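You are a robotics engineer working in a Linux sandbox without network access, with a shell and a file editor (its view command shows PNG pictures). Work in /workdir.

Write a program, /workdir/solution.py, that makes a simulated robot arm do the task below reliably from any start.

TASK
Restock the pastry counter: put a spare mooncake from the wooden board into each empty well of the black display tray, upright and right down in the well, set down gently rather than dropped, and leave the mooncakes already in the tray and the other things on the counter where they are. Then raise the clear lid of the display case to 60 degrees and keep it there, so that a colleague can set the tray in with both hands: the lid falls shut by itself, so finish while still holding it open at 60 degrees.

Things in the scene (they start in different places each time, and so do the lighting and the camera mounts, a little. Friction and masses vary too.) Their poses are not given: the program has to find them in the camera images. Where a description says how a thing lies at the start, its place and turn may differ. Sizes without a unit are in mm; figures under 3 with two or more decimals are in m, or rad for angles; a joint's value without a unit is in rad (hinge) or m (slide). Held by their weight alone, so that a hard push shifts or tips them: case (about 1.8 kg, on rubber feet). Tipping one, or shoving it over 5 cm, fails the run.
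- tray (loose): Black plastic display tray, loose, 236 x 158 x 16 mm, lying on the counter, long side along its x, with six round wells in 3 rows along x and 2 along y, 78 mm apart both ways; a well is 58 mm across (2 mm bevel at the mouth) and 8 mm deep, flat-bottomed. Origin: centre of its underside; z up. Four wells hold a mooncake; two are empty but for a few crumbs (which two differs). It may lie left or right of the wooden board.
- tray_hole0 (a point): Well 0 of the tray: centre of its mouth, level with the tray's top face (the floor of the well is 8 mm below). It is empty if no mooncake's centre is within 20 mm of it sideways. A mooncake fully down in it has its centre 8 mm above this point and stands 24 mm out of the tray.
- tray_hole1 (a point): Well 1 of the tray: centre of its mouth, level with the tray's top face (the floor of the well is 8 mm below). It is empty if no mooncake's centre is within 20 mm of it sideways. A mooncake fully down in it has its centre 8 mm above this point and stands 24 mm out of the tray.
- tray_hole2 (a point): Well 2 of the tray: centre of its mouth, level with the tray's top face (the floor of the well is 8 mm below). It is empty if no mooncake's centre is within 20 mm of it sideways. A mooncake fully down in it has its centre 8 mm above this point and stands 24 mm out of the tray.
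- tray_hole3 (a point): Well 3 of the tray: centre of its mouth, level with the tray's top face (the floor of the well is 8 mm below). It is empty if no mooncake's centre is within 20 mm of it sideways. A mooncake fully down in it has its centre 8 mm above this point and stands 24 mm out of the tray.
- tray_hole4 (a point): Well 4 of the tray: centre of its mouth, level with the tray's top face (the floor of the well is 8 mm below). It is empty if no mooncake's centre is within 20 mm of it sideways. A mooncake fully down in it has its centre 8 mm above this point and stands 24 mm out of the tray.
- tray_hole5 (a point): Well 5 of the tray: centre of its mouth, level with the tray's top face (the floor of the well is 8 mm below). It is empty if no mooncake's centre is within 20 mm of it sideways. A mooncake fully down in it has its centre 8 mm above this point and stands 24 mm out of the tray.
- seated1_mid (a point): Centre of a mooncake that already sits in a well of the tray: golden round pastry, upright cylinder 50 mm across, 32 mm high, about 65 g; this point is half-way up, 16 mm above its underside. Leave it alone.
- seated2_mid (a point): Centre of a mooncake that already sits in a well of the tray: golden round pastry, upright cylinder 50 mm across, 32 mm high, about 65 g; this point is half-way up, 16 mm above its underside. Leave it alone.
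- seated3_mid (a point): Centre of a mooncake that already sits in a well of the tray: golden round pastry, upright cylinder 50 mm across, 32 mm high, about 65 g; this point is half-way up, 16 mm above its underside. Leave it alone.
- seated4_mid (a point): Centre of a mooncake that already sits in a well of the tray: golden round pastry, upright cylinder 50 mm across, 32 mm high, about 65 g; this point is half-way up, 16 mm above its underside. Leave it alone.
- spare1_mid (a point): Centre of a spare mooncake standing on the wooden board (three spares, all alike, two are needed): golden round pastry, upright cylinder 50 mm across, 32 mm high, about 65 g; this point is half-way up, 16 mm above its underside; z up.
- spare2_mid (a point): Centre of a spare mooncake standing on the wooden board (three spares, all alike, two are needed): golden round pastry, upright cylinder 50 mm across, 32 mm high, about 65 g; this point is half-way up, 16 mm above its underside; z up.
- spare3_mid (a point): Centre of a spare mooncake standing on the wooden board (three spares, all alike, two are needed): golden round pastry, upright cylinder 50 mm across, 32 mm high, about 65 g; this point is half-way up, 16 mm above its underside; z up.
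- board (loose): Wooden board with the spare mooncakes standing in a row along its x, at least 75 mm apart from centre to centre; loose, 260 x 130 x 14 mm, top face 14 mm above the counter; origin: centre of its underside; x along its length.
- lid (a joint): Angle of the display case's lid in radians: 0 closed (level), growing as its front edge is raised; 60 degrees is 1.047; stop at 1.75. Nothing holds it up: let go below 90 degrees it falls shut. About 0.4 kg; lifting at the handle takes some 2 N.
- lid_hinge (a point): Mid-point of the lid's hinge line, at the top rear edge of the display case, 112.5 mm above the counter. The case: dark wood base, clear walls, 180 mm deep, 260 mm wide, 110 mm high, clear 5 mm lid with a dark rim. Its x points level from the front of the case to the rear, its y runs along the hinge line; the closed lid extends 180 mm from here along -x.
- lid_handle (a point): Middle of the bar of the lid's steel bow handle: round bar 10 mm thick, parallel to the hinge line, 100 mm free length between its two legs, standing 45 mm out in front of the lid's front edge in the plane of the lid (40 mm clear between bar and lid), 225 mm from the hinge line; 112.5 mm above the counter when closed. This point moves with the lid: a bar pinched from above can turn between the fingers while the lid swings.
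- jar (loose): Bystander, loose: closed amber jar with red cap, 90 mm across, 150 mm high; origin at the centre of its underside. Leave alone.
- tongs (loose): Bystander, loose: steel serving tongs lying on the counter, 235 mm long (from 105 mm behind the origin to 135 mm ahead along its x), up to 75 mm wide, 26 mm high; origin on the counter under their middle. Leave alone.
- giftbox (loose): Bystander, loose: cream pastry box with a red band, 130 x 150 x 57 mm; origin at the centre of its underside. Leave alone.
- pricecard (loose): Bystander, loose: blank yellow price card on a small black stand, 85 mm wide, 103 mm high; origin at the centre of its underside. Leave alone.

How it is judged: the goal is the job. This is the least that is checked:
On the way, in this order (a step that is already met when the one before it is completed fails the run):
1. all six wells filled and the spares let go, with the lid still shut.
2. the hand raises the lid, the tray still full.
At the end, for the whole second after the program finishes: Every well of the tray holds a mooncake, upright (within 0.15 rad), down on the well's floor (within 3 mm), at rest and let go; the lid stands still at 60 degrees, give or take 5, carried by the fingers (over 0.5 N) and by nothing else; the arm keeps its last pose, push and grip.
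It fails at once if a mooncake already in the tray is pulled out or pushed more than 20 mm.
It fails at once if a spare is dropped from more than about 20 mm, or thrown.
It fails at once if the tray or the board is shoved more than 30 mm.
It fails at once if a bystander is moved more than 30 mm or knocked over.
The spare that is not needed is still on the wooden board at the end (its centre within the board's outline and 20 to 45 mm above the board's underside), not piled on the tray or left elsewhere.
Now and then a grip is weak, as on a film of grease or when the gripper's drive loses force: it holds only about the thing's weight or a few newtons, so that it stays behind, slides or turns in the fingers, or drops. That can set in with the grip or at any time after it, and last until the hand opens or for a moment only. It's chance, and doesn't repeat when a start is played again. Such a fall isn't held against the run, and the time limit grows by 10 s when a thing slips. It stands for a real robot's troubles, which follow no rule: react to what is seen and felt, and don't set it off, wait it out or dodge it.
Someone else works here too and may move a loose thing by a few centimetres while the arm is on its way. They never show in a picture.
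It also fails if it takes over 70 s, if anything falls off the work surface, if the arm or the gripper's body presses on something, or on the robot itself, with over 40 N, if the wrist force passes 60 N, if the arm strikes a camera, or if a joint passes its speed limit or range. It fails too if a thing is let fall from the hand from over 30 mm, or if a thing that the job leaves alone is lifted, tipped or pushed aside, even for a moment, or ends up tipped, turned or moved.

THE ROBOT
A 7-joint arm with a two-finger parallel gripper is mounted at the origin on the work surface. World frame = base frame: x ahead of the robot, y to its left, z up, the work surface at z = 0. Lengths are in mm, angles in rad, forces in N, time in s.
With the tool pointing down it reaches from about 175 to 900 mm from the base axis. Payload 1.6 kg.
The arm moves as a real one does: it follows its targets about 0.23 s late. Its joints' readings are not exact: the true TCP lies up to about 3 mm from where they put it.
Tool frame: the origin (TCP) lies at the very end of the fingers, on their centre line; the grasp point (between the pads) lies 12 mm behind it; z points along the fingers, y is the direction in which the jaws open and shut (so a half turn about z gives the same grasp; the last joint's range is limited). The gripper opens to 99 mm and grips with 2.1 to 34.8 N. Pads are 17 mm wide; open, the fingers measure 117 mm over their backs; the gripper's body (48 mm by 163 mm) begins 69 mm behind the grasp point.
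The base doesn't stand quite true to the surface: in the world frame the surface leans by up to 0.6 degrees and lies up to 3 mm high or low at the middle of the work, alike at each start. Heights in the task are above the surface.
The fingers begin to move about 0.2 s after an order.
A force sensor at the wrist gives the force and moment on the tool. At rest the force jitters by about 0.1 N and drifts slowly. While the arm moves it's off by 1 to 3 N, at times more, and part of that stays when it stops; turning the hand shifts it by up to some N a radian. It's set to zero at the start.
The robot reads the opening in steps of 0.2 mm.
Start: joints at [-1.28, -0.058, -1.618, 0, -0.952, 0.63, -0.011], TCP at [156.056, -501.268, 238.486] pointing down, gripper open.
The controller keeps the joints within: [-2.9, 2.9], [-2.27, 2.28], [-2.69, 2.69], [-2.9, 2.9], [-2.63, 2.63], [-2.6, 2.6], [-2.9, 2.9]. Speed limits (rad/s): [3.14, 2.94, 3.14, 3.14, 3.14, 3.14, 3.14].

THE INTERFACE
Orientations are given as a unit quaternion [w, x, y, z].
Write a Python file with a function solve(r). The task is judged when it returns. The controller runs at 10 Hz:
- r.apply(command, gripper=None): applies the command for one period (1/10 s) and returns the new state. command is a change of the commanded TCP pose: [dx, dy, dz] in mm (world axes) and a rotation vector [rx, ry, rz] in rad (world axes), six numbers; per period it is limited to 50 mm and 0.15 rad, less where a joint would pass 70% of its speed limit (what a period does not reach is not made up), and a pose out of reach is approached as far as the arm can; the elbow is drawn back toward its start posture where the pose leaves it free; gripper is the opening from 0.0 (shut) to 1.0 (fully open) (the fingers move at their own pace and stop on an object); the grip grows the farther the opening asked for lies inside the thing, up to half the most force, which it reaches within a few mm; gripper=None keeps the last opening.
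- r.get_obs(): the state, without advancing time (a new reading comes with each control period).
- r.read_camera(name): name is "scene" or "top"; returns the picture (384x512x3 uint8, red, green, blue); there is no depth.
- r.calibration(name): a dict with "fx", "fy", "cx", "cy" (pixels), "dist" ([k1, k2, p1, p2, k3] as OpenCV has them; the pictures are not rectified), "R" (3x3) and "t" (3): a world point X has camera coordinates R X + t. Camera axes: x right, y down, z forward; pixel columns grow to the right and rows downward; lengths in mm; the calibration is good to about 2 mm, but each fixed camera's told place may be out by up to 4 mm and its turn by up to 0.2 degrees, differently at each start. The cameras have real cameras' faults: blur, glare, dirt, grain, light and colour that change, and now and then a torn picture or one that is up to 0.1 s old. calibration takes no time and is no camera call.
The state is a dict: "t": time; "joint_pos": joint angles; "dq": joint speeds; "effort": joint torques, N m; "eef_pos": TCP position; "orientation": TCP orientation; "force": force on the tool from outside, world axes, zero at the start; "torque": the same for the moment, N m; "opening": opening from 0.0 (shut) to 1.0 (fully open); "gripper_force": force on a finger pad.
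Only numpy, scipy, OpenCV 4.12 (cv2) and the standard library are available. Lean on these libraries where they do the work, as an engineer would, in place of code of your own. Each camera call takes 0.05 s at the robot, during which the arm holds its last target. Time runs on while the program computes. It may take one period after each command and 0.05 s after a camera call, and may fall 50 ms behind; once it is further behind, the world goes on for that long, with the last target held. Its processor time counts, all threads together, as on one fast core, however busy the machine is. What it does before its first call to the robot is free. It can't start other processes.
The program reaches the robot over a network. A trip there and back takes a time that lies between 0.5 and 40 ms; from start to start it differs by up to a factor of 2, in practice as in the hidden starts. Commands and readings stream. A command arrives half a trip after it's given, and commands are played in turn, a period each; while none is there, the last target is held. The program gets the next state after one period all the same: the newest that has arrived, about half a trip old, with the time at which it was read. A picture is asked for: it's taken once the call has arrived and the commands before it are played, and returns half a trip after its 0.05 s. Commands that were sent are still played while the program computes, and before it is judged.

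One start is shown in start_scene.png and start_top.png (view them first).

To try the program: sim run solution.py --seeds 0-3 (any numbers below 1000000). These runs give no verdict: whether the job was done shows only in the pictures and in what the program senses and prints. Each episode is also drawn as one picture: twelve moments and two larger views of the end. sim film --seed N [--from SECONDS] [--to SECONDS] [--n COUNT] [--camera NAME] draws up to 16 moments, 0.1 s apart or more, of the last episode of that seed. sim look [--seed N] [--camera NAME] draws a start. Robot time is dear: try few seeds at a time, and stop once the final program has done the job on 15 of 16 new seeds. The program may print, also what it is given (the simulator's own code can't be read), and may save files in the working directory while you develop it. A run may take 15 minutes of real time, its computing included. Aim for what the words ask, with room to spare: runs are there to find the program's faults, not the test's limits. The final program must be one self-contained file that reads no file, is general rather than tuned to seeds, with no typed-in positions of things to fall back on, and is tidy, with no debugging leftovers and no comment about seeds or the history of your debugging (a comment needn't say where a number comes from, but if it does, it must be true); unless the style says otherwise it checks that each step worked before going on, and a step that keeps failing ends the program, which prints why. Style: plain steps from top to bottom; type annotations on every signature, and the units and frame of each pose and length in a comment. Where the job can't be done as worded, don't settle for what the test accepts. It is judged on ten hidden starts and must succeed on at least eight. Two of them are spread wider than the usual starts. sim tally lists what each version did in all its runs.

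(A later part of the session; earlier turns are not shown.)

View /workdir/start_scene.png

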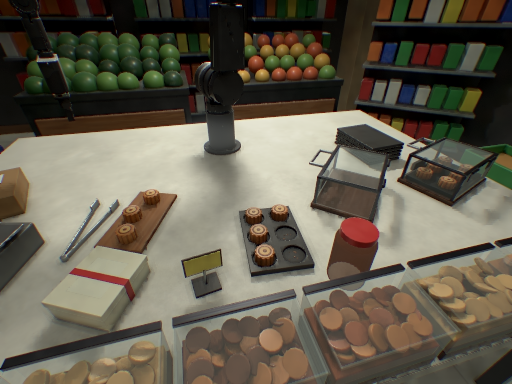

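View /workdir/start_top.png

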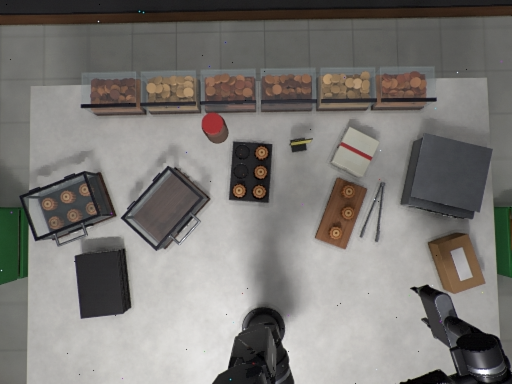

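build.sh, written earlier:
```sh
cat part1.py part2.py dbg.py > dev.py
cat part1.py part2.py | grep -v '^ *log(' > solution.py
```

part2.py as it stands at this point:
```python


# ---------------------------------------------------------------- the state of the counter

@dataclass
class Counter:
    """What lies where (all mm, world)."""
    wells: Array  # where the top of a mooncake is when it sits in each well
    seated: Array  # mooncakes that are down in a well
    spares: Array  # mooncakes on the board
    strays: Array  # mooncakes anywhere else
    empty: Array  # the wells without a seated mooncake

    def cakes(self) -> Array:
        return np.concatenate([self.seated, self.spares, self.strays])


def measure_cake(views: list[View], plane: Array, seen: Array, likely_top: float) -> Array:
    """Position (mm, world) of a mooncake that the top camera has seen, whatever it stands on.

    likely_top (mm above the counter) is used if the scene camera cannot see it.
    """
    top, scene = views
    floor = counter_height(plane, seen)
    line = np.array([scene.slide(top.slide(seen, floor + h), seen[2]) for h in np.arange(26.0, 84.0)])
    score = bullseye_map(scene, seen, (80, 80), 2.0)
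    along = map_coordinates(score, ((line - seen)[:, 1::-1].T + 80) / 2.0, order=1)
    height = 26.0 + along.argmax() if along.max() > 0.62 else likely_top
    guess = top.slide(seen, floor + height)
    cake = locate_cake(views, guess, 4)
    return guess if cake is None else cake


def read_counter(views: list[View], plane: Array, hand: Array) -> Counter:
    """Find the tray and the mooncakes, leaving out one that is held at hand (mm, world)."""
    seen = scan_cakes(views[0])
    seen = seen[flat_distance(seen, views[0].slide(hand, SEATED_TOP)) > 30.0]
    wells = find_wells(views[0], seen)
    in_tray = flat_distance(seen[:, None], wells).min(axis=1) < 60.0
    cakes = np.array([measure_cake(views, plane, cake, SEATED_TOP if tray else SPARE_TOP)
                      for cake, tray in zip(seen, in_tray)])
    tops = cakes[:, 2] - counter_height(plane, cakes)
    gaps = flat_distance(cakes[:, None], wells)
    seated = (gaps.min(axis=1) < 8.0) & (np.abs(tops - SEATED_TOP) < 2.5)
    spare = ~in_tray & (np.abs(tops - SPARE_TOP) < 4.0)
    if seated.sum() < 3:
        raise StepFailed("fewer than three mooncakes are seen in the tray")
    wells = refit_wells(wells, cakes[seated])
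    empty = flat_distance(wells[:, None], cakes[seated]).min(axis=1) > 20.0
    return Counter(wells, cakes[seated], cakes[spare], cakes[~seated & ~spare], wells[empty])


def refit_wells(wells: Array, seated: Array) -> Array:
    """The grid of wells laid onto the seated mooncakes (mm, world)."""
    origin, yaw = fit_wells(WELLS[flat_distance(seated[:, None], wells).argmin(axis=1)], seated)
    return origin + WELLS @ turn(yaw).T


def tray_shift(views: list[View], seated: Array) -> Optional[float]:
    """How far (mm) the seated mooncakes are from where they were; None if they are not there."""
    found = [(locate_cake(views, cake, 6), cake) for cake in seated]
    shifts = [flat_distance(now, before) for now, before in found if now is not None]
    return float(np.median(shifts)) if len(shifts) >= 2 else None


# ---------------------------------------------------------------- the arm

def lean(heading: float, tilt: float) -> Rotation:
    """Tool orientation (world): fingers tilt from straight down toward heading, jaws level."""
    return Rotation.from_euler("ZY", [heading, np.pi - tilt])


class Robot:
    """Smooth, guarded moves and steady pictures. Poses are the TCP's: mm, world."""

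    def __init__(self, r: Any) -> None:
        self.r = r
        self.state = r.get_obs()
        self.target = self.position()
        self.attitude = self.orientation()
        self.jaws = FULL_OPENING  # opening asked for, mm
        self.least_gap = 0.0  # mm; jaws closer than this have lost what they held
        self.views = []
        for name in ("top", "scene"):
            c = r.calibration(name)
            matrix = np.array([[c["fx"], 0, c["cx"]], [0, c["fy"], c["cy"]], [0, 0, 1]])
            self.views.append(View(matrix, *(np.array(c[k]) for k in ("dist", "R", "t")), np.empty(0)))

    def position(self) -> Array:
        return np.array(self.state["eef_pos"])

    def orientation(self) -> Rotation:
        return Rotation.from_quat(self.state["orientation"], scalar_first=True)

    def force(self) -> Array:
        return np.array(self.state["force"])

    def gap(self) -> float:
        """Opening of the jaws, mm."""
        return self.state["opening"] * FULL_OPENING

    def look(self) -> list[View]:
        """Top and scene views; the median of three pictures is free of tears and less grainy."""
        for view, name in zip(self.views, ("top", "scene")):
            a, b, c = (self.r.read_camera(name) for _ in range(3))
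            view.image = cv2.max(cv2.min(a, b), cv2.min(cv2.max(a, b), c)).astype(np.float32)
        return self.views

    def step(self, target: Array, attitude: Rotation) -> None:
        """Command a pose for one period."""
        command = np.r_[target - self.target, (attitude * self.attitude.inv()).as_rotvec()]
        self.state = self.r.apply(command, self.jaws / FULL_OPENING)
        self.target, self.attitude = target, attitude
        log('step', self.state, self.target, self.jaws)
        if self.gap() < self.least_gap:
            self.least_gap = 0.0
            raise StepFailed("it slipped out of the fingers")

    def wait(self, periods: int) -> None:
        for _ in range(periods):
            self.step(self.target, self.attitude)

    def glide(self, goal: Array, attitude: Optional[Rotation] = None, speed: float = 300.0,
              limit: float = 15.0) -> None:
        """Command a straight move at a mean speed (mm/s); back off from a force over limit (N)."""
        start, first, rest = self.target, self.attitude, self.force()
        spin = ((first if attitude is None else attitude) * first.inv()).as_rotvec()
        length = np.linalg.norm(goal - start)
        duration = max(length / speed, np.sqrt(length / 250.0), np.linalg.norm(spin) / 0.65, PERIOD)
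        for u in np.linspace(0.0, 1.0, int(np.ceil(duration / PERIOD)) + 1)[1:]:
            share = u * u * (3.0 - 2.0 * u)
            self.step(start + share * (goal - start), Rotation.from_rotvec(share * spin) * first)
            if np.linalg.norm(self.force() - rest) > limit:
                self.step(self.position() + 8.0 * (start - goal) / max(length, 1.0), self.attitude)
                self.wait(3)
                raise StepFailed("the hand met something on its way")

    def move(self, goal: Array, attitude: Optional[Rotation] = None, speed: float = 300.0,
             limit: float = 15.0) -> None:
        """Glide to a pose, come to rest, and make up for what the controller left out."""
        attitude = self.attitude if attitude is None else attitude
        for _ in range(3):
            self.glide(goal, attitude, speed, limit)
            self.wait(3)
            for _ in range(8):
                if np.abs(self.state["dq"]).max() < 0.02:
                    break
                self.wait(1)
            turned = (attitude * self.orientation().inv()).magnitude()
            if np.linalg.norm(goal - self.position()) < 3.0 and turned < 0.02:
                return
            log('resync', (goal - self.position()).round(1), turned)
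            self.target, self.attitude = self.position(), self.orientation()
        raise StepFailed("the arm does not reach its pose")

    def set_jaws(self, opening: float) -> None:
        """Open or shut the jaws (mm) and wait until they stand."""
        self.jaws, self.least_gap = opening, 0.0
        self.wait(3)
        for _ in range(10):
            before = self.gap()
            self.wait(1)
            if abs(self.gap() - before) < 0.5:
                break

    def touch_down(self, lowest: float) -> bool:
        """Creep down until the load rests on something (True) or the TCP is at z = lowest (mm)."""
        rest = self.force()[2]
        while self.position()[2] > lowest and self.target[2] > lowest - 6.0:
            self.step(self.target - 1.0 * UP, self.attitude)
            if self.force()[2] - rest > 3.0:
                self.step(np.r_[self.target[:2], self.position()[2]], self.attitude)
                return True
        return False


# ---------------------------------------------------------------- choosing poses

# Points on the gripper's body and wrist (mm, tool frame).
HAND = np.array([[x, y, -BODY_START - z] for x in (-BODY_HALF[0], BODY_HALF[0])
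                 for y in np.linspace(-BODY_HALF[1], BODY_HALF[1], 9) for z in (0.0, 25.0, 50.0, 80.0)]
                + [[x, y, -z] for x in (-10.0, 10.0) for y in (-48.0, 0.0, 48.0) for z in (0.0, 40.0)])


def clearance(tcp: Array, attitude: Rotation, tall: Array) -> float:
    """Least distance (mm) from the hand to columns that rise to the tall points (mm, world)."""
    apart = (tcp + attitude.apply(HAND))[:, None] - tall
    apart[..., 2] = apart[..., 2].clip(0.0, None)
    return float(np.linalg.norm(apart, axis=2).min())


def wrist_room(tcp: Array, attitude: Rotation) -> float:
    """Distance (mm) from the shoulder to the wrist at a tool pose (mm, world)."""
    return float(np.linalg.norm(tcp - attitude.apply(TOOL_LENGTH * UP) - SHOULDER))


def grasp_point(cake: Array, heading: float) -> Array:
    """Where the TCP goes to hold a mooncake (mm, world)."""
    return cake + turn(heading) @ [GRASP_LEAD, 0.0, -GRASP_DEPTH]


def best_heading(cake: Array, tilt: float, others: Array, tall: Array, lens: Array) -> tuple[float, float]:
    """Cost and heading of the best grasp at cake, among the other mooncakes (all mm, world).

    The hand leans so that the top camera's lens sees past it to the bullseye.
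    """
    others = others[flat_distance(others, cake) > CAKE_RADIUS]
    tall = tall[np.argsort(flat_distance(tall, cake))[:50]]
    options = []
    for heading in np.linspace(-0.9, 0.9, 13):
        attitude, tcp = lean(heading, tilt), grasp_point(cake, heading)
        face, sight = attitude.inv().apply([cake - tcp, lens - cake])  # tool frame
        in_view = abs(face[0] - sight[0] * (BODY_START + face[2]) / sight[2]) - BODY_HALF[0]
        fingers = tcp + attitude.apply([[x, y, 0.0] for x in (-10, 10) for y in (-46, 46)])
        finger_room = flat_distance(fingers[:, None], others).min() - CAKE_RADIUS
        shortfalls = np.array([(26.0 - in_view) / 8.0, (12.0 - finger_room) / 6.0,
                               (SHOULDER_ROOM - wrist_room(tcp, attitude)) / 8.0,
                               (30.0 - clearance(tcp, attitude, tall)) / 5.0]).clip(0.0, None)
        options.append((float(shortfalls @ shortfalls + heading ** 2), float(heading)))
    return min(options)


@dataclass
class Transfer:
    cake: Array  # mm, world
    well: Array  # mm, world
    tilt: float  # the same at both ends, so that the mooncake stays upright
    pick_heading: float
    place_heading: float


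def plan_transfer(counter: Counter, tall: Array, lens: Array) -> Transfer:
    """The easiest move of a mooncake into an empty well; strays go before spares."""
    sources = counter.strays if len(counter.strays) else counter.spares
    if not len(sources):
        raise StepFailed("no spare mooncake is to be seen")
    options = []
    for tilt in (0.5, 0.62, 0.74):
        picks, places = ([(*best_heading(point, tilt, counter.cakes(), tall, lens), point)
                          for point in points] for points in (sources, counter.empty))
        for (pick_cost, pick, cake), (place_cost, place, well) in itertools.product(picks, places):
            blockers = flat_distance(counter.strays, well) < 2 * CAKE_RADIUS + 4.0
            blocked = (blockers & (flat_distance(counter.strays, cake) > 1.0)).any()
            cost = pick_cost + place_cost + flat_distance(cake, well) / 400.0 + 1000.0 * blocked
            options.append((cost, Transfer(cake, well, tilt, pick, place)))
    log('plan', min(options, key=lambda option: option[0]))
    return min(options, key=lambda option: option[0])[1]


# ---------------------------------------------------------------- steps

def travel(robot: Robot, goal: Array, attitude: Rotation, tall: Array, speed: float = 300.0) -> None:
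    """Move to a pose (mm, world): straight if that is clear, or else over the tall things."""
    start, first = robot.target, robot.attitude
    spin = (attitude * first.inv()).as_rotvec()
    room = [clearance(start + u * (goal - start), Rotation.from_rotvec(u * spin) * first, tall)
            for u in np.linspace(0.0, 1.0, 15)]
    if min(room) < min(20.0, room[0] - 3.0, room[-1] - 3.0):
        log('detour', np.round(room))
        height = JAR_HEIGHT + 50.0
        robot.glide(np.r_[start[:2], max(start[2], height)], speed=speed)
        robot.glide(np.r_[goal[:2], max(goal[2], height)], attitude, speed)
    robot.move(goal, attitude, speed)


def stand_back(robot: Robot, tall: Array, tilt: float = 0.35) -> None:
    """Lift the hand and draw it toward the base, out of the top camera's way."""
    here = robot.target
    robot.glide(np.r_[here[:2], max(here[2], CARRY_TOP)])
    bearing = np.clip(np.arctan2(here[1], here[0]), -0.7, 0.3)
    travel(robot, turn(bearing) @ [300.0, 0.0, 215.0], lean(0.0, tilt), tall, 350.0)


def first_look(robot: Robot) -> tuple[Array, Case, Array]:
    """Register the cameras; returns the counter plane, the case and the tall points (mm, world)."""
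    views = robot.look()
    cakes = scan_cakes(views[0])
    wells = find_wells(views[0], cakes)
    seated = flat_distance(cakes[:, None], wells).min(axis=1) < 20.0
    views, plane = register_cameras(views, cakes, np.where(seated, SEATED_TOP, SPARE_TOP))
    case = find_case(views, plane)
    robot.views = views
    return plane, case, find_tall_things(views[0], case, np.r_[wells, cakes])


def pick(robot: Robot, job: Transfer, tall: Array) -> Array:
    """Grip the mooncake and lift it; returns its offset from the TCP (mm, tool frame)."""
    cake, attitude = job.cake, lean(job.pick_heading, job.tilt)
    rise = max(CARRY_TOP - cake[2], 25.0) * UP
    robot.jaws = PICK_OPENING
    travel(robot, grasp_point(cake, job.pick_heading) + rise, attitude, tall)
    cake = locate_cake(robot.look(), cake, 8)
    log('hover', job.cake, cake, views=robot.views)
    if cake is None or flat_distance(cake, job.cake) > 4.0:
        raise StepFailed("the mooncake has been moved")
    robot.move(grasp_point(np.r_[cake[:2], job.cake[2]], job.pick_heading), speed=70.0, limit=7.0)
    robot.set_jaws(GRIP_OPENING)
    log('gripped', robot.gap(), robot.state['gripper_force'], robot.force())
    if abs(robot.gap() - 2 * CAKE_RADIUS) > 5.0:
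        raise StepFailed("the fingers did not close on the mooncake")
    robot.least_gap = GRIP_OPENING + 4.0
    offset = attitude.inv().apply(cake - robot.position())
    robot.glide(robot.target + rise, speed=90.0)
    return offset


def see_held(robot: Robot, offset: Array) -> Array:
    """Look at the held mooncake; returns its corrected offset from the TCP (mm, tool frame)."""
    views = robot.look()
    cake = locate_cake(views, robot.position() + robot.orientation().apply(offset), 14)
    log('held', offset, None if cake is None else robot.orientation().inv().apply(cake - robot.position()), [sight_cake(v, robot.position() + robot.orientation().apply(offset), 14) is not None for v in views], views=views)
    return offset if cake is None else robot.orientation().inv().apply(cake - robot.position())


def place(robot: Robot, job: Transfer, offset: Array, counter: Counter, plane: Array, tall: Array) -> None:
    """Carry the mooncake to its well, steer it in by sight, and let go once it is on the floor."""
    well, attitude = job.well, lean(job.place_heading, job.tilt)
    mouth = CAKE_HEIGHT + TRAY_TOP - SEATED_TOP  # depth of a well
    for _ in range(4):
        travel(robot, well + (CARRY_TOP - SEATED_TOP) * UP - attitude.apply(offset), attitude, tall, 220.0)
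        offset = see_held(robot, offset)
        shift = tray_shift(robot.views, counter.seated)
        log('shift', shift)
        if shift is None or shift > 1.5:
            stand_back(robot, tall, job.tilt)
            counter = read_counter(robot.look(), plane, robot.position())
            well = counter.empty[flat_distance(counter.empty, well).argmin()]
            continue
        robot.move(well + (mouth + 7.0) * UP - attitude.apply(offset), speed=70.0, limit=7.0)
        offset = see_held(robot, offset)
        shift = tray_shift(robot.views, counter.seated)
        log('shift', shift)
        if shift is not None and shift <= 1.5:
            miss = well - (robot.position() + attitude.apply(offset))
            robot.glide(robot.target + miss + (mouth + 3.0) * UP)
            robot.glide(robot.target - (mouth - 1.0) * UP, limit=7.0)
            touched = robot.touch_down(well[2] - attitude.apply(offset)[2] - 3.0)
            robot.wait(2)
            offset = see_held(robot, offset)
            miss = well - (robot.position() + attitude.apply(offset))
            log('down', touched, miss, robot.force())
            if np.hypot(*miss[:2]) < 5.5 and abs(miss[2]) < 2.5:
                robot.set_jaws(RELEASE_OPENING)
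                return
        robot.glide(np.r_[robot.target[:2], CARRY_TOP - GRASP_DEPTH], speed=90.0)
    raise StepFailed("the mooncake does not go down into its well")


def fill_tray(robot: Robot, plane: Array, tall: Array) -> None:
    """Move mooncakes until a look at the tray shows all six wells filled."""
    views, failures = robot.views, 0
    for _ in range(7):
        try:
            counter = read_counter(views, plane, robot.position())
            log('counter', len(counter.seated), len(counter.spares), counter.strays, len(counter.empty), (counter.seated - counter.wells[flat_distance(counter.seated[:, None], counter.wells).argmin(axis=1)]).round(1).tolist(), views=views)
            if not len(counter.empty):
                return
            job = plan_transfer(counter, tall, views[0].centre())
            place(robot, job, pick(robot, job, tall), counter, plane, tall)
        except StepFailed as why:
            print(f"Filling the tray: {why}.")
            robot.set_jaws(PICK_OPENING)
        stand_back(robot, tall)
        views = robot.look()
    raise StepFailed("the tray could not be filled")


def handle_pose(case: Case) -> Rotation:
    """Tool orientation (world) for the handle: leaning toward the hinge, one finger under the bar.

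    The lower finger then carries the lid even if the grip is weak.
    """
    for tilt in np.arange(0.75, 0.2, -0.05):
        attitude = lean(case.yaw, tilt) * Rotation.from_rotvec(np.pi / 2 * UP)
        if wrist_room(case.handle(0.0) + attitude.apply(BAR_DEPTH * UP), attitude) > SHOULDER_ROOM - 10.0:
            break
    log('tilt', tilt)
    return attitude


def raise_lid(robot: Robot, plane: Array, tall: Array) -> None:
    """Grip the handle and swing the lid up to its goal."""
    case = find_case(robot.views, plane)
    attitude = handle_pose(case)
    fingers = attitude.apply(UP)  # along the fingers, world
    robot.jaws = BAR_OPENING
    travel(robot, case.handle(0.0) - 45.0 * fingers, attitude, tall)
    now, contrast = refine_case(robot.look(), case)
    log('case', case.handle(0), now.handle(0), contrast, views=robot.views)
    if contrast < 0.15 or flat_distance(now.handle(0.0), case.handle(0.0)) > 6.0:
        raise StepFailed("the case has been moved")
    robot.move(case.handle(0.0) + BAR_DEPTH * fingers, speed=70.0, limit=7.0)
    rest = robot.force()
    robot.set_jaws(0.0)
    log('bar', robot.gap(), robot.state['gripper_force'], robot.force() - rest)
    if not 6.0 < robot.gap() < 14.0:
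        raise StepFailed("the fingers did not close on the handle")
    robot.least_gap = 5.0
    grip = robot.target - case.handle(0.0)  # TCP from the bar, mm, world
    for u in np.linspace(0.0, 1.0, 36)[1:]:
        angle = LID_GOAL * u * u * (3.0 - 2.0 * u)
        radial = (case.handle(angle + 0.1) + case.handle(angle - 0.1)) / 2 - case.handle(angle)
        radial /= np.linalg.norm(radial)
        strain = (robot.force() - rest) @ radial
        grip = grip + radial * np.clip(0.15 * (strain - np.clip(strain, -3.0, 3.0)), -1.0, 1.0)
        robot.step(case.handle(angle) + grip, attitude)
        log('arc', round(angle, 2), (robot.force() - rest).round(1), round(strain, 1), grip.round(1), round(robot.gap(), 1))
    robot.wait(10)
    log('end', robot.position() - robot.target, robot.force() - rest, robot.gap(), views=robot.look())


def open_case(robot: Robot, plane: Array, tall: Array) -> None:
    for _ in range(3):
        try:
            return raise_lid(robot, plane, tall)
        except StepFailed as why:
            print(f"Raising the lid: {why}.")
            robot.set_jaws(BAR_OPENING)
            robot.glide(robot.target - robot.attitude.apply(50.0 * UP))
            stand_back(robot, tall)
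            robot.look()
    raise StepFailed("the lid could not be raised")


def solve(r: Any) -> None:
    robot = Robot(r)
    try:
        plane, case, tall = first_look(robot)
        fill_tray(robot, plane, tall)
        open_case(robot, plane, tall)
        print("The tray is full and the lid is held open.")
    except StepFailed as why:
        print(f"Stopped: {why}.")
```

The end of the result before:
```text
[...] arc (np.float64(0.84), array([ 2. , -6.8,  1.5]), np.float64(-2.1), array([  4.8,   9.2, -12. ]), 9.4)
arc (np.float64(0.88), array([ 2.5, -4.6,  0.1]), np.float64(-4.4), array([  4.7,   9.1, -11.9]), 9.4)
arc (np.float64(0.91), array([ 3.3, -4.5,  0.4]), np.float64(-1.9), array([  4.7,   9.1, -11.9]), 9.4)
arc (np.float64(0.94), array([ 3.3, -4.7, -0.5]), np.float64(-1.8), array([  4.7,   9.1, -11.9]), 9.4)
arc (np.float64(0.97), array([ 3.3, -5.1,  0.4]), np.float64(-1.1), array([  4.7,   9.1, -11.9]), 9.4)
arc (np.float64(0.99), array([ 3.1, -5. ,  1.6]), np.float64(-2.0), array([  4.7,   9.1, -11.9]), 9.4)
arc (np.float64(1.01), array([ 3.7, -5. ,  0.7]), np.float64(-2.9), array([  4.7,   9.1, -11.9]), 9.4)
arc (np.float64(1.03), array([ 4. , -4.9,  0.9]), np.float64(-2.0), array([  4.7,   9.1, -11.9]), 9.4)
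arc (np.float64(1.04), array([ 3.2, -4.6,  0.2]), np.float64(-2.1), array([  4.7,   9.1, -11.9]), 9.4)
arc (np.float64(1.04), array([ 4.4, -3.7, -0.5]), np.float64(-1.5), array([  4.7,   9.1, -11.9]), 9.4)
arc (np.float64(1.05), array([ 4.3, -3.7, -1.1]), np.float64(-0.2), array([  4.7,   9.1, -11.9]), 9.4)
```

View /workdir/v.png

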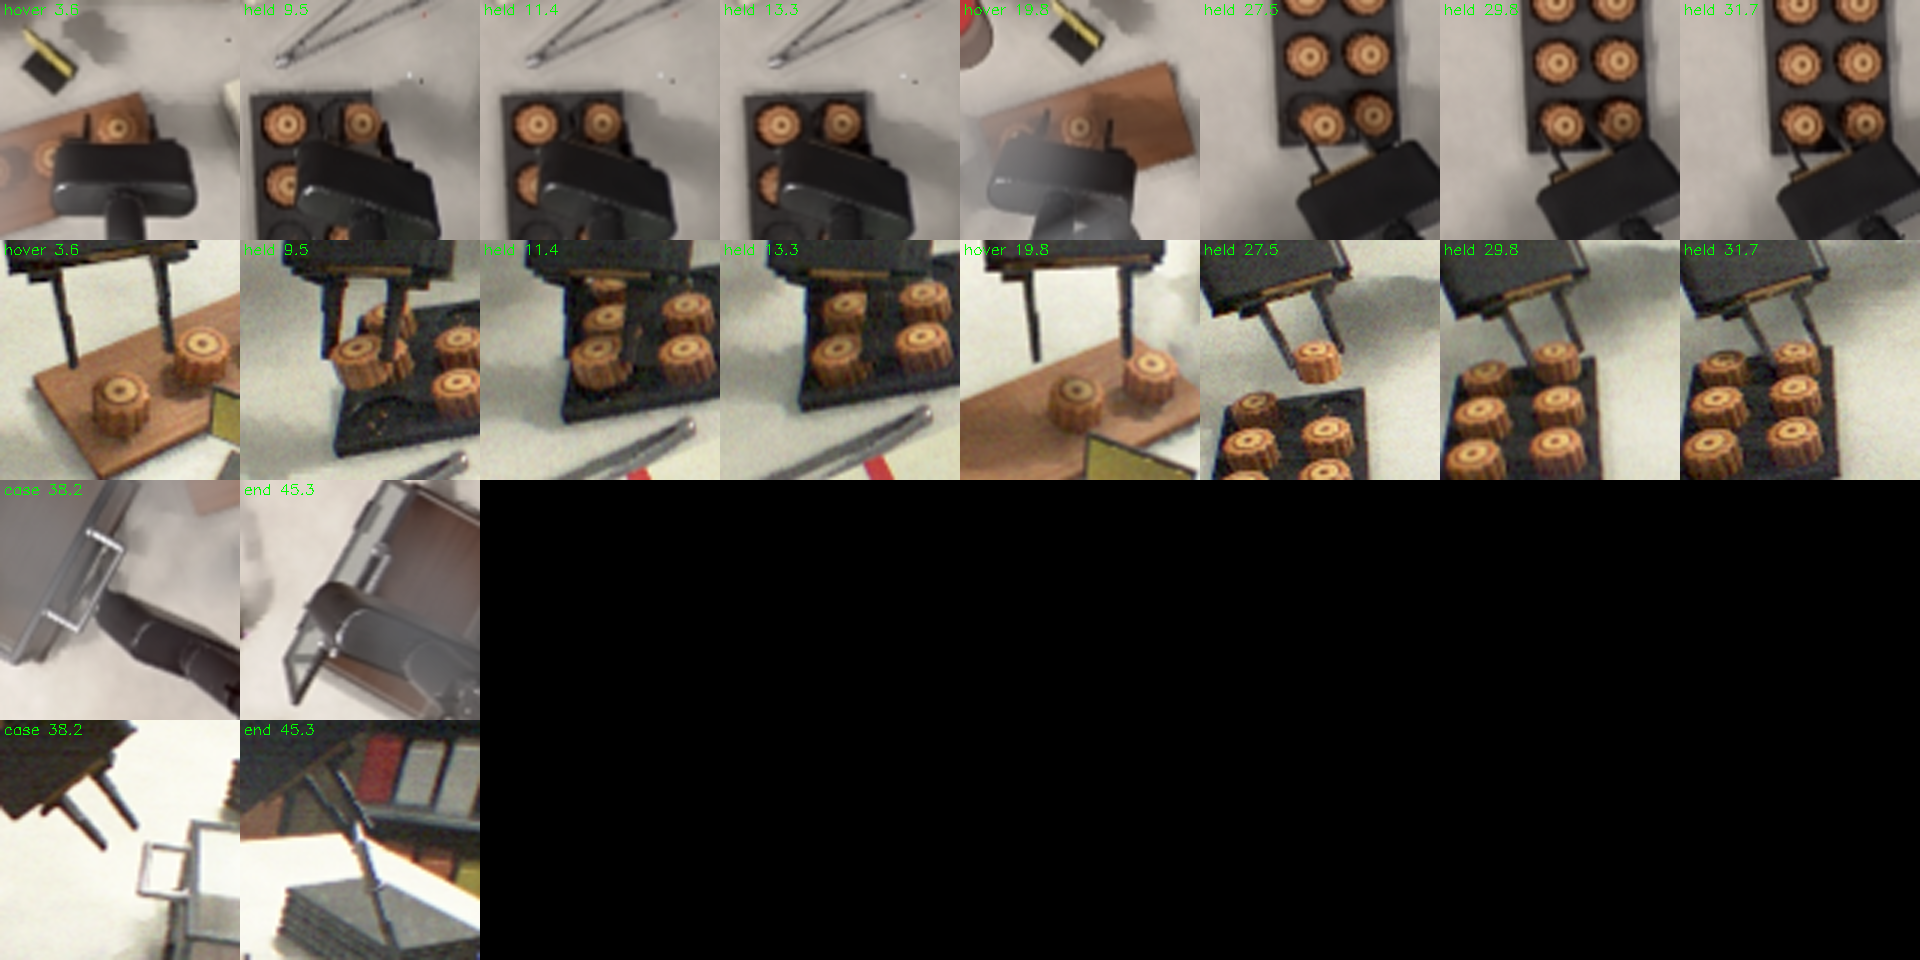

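```bash
cd /workdir; python3 - <<'E'
s=open('part2.py').read()
s=s.replace('''        duration = max(length / speed, np.sqrt(length / 250.0), np.linalg.norm(spin) / 0.65, PERIOD)
''','''        twist = abs(spin[2] - (bearing(goal) - bearing(start)))  # left to the wrist's joints
        duration = max(length / speed, np.sqrt(length / 250.0), np.linalg.norm(spin) / 0.65,
                       twist / 0.45, PERIOD)
''')
s=s.replace('''    bearing = np.clip(np.arctan2(here[1], here[0]), -0.7, 0.3)
    travel(robot, turn(bearing) @ [300.0, 0.0, 215.0], lean(0.0, tilt), tall, 350.0)
''','''    side = np.clip(bearing(here), -0.7, 0.3)
    travel(robot, turn(side) @ [300.0, 0.0, 215.0], lean(side / 2, tilt), tall, 350.0)
''')
s=s.replace('''class Robot:''','''def bearing(point: Array) -> float:
    """Direction of a point (mm, world) from the base's axis."""
    return float(np.arctan2(point[1], point[0]))


class Robot:''')
s=s.replace("for heading in np.linspace(-0.9, 0.9, 13):","for heading in bearing(cake) / 2 + np.linspace(-0.75, 0.75, 11):")
s=s.replace("shortfalls @ shortfalls + heading ** 2","shortfalls @ shortfalls + 3.0 * (heading - 0.7 * bearing(cake)) ** 2")
s=s.replace("self.target - 1.0 * UP","self.target - 0.6 * UP").replace("self.position()[2]], self.attitude)\n                return True","self.position()[2] + 0.3], self.attitude)\n                return True")
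s=s.replace("robot.glide(robot.target - (mouth - 1.0) * UP, limit=7.0)","robot.glide(robot.target - mouth * UP, speed=20.0, limit=7.0)")
open('part2.py','w').write(s)
E
sh build.sh; sim run dev.py --seeds 1-6 | cut -c1-210
```

```text
seed 1: ran (41.67 s, 0.47 s of it while the program computed)
  peaks (forces smoothed over 0.04 s; joint_speed as a share of its limit): {'wrist_N': 7.74, 'joint_speed': 0.42}
  printed:
    0.0 counter 4 3 [] 2 [[-0.4, -0.1, 0.2], [-0.1, -0.0, 0.4], [0.3, -0.1, -0.4], [0.2, 0.1, -0.2]]
    0.0 plan (np.float64(0.8275548901580365), Transfer(cake=array([643.3,  27.8,  44.7]), well=array([ 535.7, -281. ,   39.8]), tilt=0.74, pick_heading=0.021602154003030286, place_heading=-0.3915499393719915))
    3.6 hover [643.3  27.8  44.7] [643.   27.8  44.5]
    5.7 gripped 49.53 17.4 [-1.2  1.9  2.3]
    8.3 held [ -4.4   0.1 -11.2] [ -4.5   3.1 -11.1] [True, True]
    8.3 shift 0.11
    9.9 held [ -4.5   3.1 -11.1] [ -4.    3.9 -10.4] [True, True]
    9.9 shift 0.09
    12.1 held [ -4.    3.9 -10.4] [ -4.    4.5 -11.4] [True, True]
    12.1 down True [ 0.3  0.1 -0.3] [0.9 0.9 3.5]
    15.6 counter 5 2 [] 1 [[-0.3, -0.2, 0.2], [0.2, -0.2, 0.4], [0.4, -0.0, -0.4], [-0.6, 0.4, 0.0], [0.3, 0.0, -0.2]]
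    15.6 plan (np.float64(1.049750021484321), Transfer(cake=array([571.1,  73.2,  44.8]), well=array([ 613.5, -282. ,   39.8]), tilt=0.74, pick_heading=0.0636988099171557, place_heading=-0.365433100467678))
    18.1 hover [571.1  73.2  44.8] [571.   73.2  44.7]
    20.4 gripped 49.53 17.4 [-0.9  1.2  1. ]
    23.1 held [ -4.9   0.1 -11.4] [ -4.6   3.  -10.7] [True, True]
    23.1 shift 0.09
    24.7 held [ -4.6   3.  -10.7] [ -4.    4.1 -10.7] [True, True]
    24.7 shift 0.09
    26.9 held [ -4.    4.1 -10.7] [ -4.    4.7 -11.7] [True, True]
    26.9 down True [ 0.2  0.1 -0.2] [0.3 1.3 3.3]
    30.5 counter 6 1 [] 0 [[-0.2, -0.3, 0.2], [0.4, -0.2, 0.4], [-0.7, 0.3, -0.2], [0.5, -0.1, -0.4], [-0.4, 0.4, 0.1], [0.4, -0.0, -0.2]]
    30.5 tilt 0.75
    33.2 case [513.3 272.5 110.5] [513.3 272.5 110.5] 0.45
    35.4 bar 9.23 17.4 [ 0.3 -0.5 -1.6]
    39.9 end [ 1.8 -0.   1.9] [ 6.1 -1.3 -1.1] 9.38
    The tray is full and the lid is held open.
    /workdir/data/run_215732473.pkl
seed 2: ran (44.29 s, 0.5 s of it while the program computed)
  peaks (forces smoothed over 0.04 s; joint_speed as a share of its limit): {'wrist_N': 9.35, 'joint_speed': 0.4}; upsets: ['case was moved 19 mm at 36.9 s']
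  printed:
    0.0 counter 4 3 [] 2 [[-0.9, 0.0, -0.1], [0.7, 0.1, -0.5], [-0.2, -0.6, 0.3], [0.3, 0.5, 0.2]]
    0.0 plan (np.float64(0.9517888801022883), Transfer(cake=array([523.1, -51.4,  47.3]), well=array([ 344.9, -284.3,   42.5]), tilt=0.62, pick_heading=-0.048963091524641913, place_heading=-0.3446282000149787))
    3.3 hover [523.1 -51.4  47.3] [523.2 -51.4  47.1]
    5.4 gripped 49.53 17.4 [-0.5  0.7  1.4]
    8.5 held [ -3.1   0.2 -11.8] [ -3.1   0.5 -12. ] [True, True]
    8.5 shift 0.05
    10.2 held [ -3.1   0.5 -12. ] [ -3.1   0.6 -11.9] [True, True]
    10.2 shift 0.08
    12.4 held [ -3.1   0.6 -11.9] [ -2.6   0.9 -12.2] [True, True]
    12.4 down True [-0.3  0.4 -0.4] [0.9 0.1 3. ]
    15.3 counter 5 2 [] 1 [[-0.5, 0.6, -0.0], [-0.8, -0.2, -0.1], [0.9, -0.2, -0.5], [0.0, -0.7, 0.4], [0.4, 0.5, 0.2]]
    15.3 plan (np.float64(1.2332024088442421), Transfer(cake=array([559.9,  31.9,  47. ]), well=array([ 406.6, -331.8,   42.5]), tilt=0.74, pick_heading=0.028435571958802367, place_heading=-0.3422202937159904))
    17.9 hover [559.9  31.9  47. ] [560.2  31.8  47. ]
    20.1 gripped 49.53 17.4 [-0.6  0.3  1. ]
    23.7 held [ -4.7   0.  -11.4] [ -4.    0.8 -11.4] [True, True]
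    23.7 shift 0.13
    25.8 held [ -4.    0.8 -11.4] [ -4.    0.8 -11.2] [True, True]
    25.8 shift 0.09
    27.9 held [ -4.    0.8 -11.2] [ -3.8   1.  -11.5] [True, True]
    27.9 down True [-0.1  0.1 -0.1] [0.5 0.  3.4]
    31.1 counter 6 1 [] 0 [[-0.4, 0.5, -0.0], [-0.8, -0.3, -0.0], [-0.3, 0.4, 0.0], [0.9, -0.3, -0.5], [0.3, 0.4, 0.1], [0.2, -0.6, 0.4]]
    31.1 tilt 0.75
    35.8 case [336.3 311.9 113.2] [336.3 311.9 113.2] 0.39
    38.0 bar 9.38 17.38 [1.  1.3 2.7]
    42.5 end [-0.1  0.3  0.1] [-4.7  2.2 -1.3] 9.38
    The tray is full and the lid is held open.
    /workdir/data/run_215734901.pkl
seed 3: ran (42.73 s, 0.53 s of it while the program computed)
  peaks (forces smoothed over 0.04 s; joint_speed as a share of its limit): {'wrist_N': 7.3, 'joint_speed': 0.42}; upsets: ['case was moved 25 mm at 4.5 s']
  printed:
    0.0 counter 4 3 [] 2 [[0.4, -0.2, 0.1], [-0.5, 0.3, 0.0], [0.5, -0.2, -0.1], [-0.4, 0.1, -0.1]]
    0.0 plan (np.float64(0.9726654513707164), Transfer(cake=array([451.8,  72.8,  45.8]), well=array([ 408.8, -253.4,   40.9]), tilt=0.62, pick_heading=0.07990034191598289, place_heading=-0.5774041198637682))
    3.6 hover [451.8  72.8  45.8] [451.9  72.8  45.8]
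    5.9 gripped 49.53 17.4 [-0.8 -0.2  1. ]
    8.5 held [ -3.3   0.1 -12. ] [ -4.9  -1.8 -11.2] [True, True]
    8.5 shift 0.03
    10.0 held [ -4.9  -1.8 -11.2] [ -4.   -1.  -10.5] [True, True]
    10.0 shift 0.04
    12.2 held [ -4.   -1.  -10.5] [ -3.5  -1.1 -11.7] [True, True]
    12.2 down True [ 0.1  0.1 -0.6] [-0.1 -0.4  1.4]
    15.5 counter 5 2 [] 1 [[0.7, -0.1, 0.1], [-0.4, -0.0, 0.0], [0.7, -0.1, -0.2], [-0.6, 0.3, 0.3], [-0.3, -0.0, -0.2]]
    15.5 plan (np.float64(1.3602677502586014), Transfer(cake=array([514.4, 138.2,  45.4]), well=array([ 484.9, -269.1,   40.9]), tilt=0.74, pick_heading=0.43122246487374527, place_heading=-0.5533210095874566))
    18.1 hover [514.4 138.2  45.4] [514.4 138.2  45.4]
    20.4 gripped 49.53 17.4 [-1.1  0.3  0.6]
    23.5 held [ -5.    0.2 -11.5] [ -5.6  -0.6 -10.9] [True, True]
    23.5 shift 0.04
    25.2 held [ -5.6  -0.6 -10.9] [ -4.6  -0.4 -10.4] [True, True]
    25.2 shift 0.14
    27.4 held [ -4.6  -0.4 -10.4] [ -4.9  -0.6 -11.8] [True, True]
    27.4 down True [-0.1 -0.5 -0.9] [ 0.6 -0.5  2.6]
    30.9 counter 6 1 [] 0 [[0.9, -0.1, -0.0], [-0.7, 0.2, 0.4], [-0.3, -0.1, -0.1], [0.8, -0.1, -0.2], [-0.5, 0.2, 0.2], [-0.2, -0.1, -0.3]]
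    30.9 tilt 0.75
    34.0 case [441.5 263.7 111.2] [441.7 263.7 111.2] 0.54
    36.4 bar 9.38 17.4 [ 0.4  0.3 -2.1]
    40.9 end [ 1.4 -0.1  1.5] [ 5.2 -3.3 -0.8] 9.38
    The tray is full and the lid is held open.
    /workdir/data/run_215726081.pkl
seed 4: ran (41.05 s, 0.52 s of it while the program computed)
  peaks (forces smoothed over 0.04 s; joint_speed as a share of its limit): {'wrist_N': 8.85, 'joint_speed': 0.5}
  printed:
    0.0 counter 4 3 [] 2 [[-0.5, -0.3, -0.6], [0.7, 0.1, 0.7], [0.7, 0.0, 0.4], [-0.9, 0.2, -0.5]]
    0.0 plan (np.float64(0.9645870129750792), Transfer(cake=array([574.1, -41.9,  47.3]), well=array([ 502.1, -170.5,   42.3]), tilt=0.74, pick_heading=-0.03640113779102393, place_heading=-0.16369003682481886))
    3.4 hover [574.1 -41.9  47.3] [574.  -41.9  47.2]
    5.6 gripped 49.53 17.4 [0.9 0.2 0.9]
    7.6 held [ -4.8   0.2 -11.4] [ -4.9   1.5 -11.9] [True, True]
    7.6 shift 0.17
    9.1 held [ -4.9   1.5 -11.9] [ -4.7   2.  -11.1] [True, True]
    9.1 shift 0.15
    11.3 held [ -4.7   2.  -11.1] [ -4.7   2.4 -12.2] [True, True]
    11.3 down True [ 0.5  0.1 -0.1] [ 1.4 -0.1  3.1]
    14.4 counter 5 2 [] 1 [[-0.5, 0.6, 0.1], [-0.3, -0.6, -0.7], [0.8, 0.1, 0.7], [0.8, -0.1, 0.4], [-0.7, -0.0, -0.5]]
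    14.4 plan (np.float64(1.066658053426616), Transfer(cake=array([503.6,  10. ,  47.9]), well=array([ 424.4, -161.8,   42.3]), tilt=0.62, pick_heading=0.009971483816590406, place_heading=-0.6321344598117478))
    16.5 hover [503.6  10.   47.9] [503.5  10.   47.9]
    18.6 gripped 49.53 17.4 [ 0.6 -0.6  1. ]
    20.8 held [ -3.3  -0.  -12. ] [ -2.6   1.  -11.9] [True, True]
    20.8 shift 0.02
    22.2 held [ -2.6   1.  -11.9] [ -2.9   1.4 -12.1] [True, True]
    22.2 shift 0.03
    24.6 held [ -2.9   1.4 -12.1] [ -6.4   1.3 -15.7] [True, True]
    24.6 down False [-0.5  0.3 -0.8] [0.2 1.1 2.3]
    27.8 counter 6 1 [] 0 [[-0.5, 0.7, -0.1], [-0.3, -0.5, -0.7], [0.7, 0.1, 0.6], [0.8, -0.0, 0.3], [-0.8, -0.0, -0.6], [0.1, -0.2, 0.5]]
    27.8 tilt 0.75
    32.5 case [457.3 219.5 113.1] [456.5 219.4 113.1] 0.73
    34.8 bar 9.38 17.4 [ 0.2  0.5 -1.7]
    39.3 end [ 0.1 -0.   0.1] [-1.9  4.3 -2.5] 9.38
    The tray is full and the lid is held open.
    /workdir/data/run_215733445.pkl
seed 5: ran (43.24 s, 0.38 s of it while the program computed)
  peaks (forces smoothed over 0.04 s; joint_speed as a share of its limit): {'wrist_N': 8.9, 'joint_speed': 0.67}
  printed:
    0.0 counter 4 3 [] 2 [[0.0, -0.6, -0.3], [0.3, -0.4, 0.2], [-0.3, 0.5, 0.1], [0.0, 0.4, 0.0]]
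    0.0 plan (np.float64(1.061401768759564), Transfer(cake=array([ 547.4, -274.6,   47.6]), well=array([551.6,  37.1,  40.7]), tilt=0.74, pick_heading=-0.38244147491702546, place_heading=0.3335910098205724))
    3.0 hover [ 547.4 -274.6   47.6] [ 547.7 -274.2   47.7]
    5.3 gripped 49.53 17.4 [-1.4  0.1 -0. ]
    7.8 held [ -4.9   0.2 -11.6] [ -5.8   1.6 -11.3] [True, True]
    7.8 shift 0.04
    9.4 held [ -5.8   1.6 -11.3] [ -5.    0.2 -11.1] [True, True]
    9.4 shift 0.1
    11.7 held [ -5.    0.2 -11.1] [ -5.6   0.2 -12. ] [True, True]
    11.7 down True [-0.1  0.1 -0. ] [-0.4 -0.7  2.8]
    15.2 counter 5 2 [] 1 [[0.2, -0.7, -0.2], [0.5, -0.4, 0.3], [-0.2, 0.5, 0.1], [-0.6, 0.3, -0.2], [0.2, 0.3, 0.1]]
    15.2 plan (np.float64(1.127371513252681), Transfer(cake=array([ 472.6, -311. ,   48. ]), well=array([470.9, -38.1,  40.7]), tilt=0.74, pick_heading=-0.4409983919771116, place_heading=-0.34042002377025327))
    17.8 hover [ 472.6 -311.    48. ] [ 472.6 -310.7   47.9]
    20.1 gripped 49.53 17.4 [-1.  -0.2  0.5]
    22.6 resync [ 0.3 11.   1. ] 0.01
    23.4 held [ -4.8   0.2 -11.5] [ -4.7   1.4 -12. ] [True, True]
    23.4 shift 0.05
    25.0 held [ -4.7   1.4 -12. ] [ -4.6   1.6 -11.2] [True, True]
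    25.0 shift 0.02
    27.2 held [ -4.6   1.6 -11.2] [ -4.8   1.4 -12. ] [True, True]
    27.2 down True [-0.  -0.3 -0. ] [-0.3 -0.8  2.5]
    31.1 counter 6 1 [] 0 [[-0.6, -0.0, 0.4], [0.3, -0.6, -0.4], [0.6, -0.4, 0.1], [-0.0, 0.5, 0.0], [-0.6, 0.3, -0.2], [0.3, 0.3, 0.1]]
    31.1 tilt 0.75
    34.4 case [518.8 210.4 112.2] [519.4 210.  112.2] 0.49
    36.9 bar 9.38 17.39 [ 0.5 -0.4 -2.1]
    41.4 end [0.6 0.8 1.1] [ 3.7 -4.1 -0. ] 9.38
    The tray is full and the lid is held open.
    /workdir/data/run_215816796.pkl
seed 6: ran (40.2 s, 0.43 s of it while the program computed)
  peaks (forces smoothed over 0.04 s; joint_speed as a share of its limit): {'wrist_N': 7.86, 'joint_speed': 0.67}
  printed:
    0.0 counter 4 3 [] 2 [[0.7, 0.4, -0.3], [0.1, -0.3, 0.1], [-0.7, -0.6, 0.4], [-0.1, 0.5, -0.2]]
    0.0 plan (np.float64(0.609134910838688), Transfer(cake=array([ 388. , -265.3,   48.3]), well=array([436.6, -69.6,  40.9]), tilt=0.62, pick_heading=-0.4498877040824172, place_heading=0.07096167528796761))
    2.8 hover [ 388.  -265.3   48.3] [ 388.  -265.4   48.1]
    4.9 gripped 49.53 17.4 [-1.4  0.   1.1]
    6.9 held [ -3.2   0.2 -11.9] [ -2.2  -0.4 -12.6] [True, False]
    6.9 shift 0.12
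    8.3 held [ -2.2  -0.4 -12.6] [ -2.1  -1.3 -12.5] [True, True]
    8.3 shift 0.09
    10.4 held [ -2.1  -1.3 -12.5] [ -2.5  -0.9 -13.7] [True, True]
    10.4 down True [-0.2 -0.1 -1. ] [-0.8 -0.2  1.9]
    13.6 counter 5 2 [] 1 [[0.8, 0.5, -0.5], [-0.5, 0.1, 0.6], [-0.4, -0.7, 0.3], [0.0, -0.6, 0.0], [0.1, 0.7, -0.4]]
    13.6 plan (np.float64(1.6152207904914158), Transfer(cake=array([ 474.1, -289.3,   47.9]), well=array([425.5,   7.9,  41.1]), tilt=0.62, pick_heading=-0.12393515775360264, place_heading=-0.4406779209696126))
    15.9 hover [ 474.1 -289.3   47.9] [ 474.  -289.3   47.8]
    18.0 gripped 49.53 17.4 [-1.6  0.4  1.8]
    21.1 held [ -3.3   0.4 -11.9] [ -2.5  -0.5 -13.6] [True, True]
    21.1 shift 0.14
    22.6 held [ -2.5  -0.5 -13.6] [ -2.6  -0.5 -12.7] [True, True]
    22.6 shift 0.12
    24.7 held [ -2.6  -0.5 -12.7] [ -3.   -0.2 -13.8] [True, True]
    24.7 down True [-0.4 -0.2 -0.6] [-0.1 -0.9  2.5]
    28.3 counter 6 1 [] 0 [[0.8, 0.4, -0.6], [-0.3, 0.1, 0.4], [-0.3, -0.7, 0.2], [0.1, 0.7, -0.5], [0.2, -0.6, 0.0], [-0.4, 0.1, 0.5]]
    28.3 tilt 0.75
    31.5 case [481.6 208.9 112.4] [481.5 208.9 112.4] 0.79
    33.9 bar 9.38 17.39 [-1.3 -1.4  3.5]
    38.4 end [ 0.7 -2.4 -0.1] [ 3.1 -4.3 -0.9] 9.38
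    The tray is full and the lid is held open.
    /workdir/data/run_215816924.pkl
seed 1 drawn, picture: /workdir/pics/film_28_1.png
seed 2 drawn, picture: /workdir/pics/film_28_2.png
seed 3 drawn, picture: /workdir/pics/film_28_3.png
seed 4 drawn, picture: /workdir/pics/film_28_4.png
seed 5 drawn, picture: /workdir/pics/film_28_5.png
seed 6 drawn, picture: /workdir/pics/film_28_6.png
6 run
```

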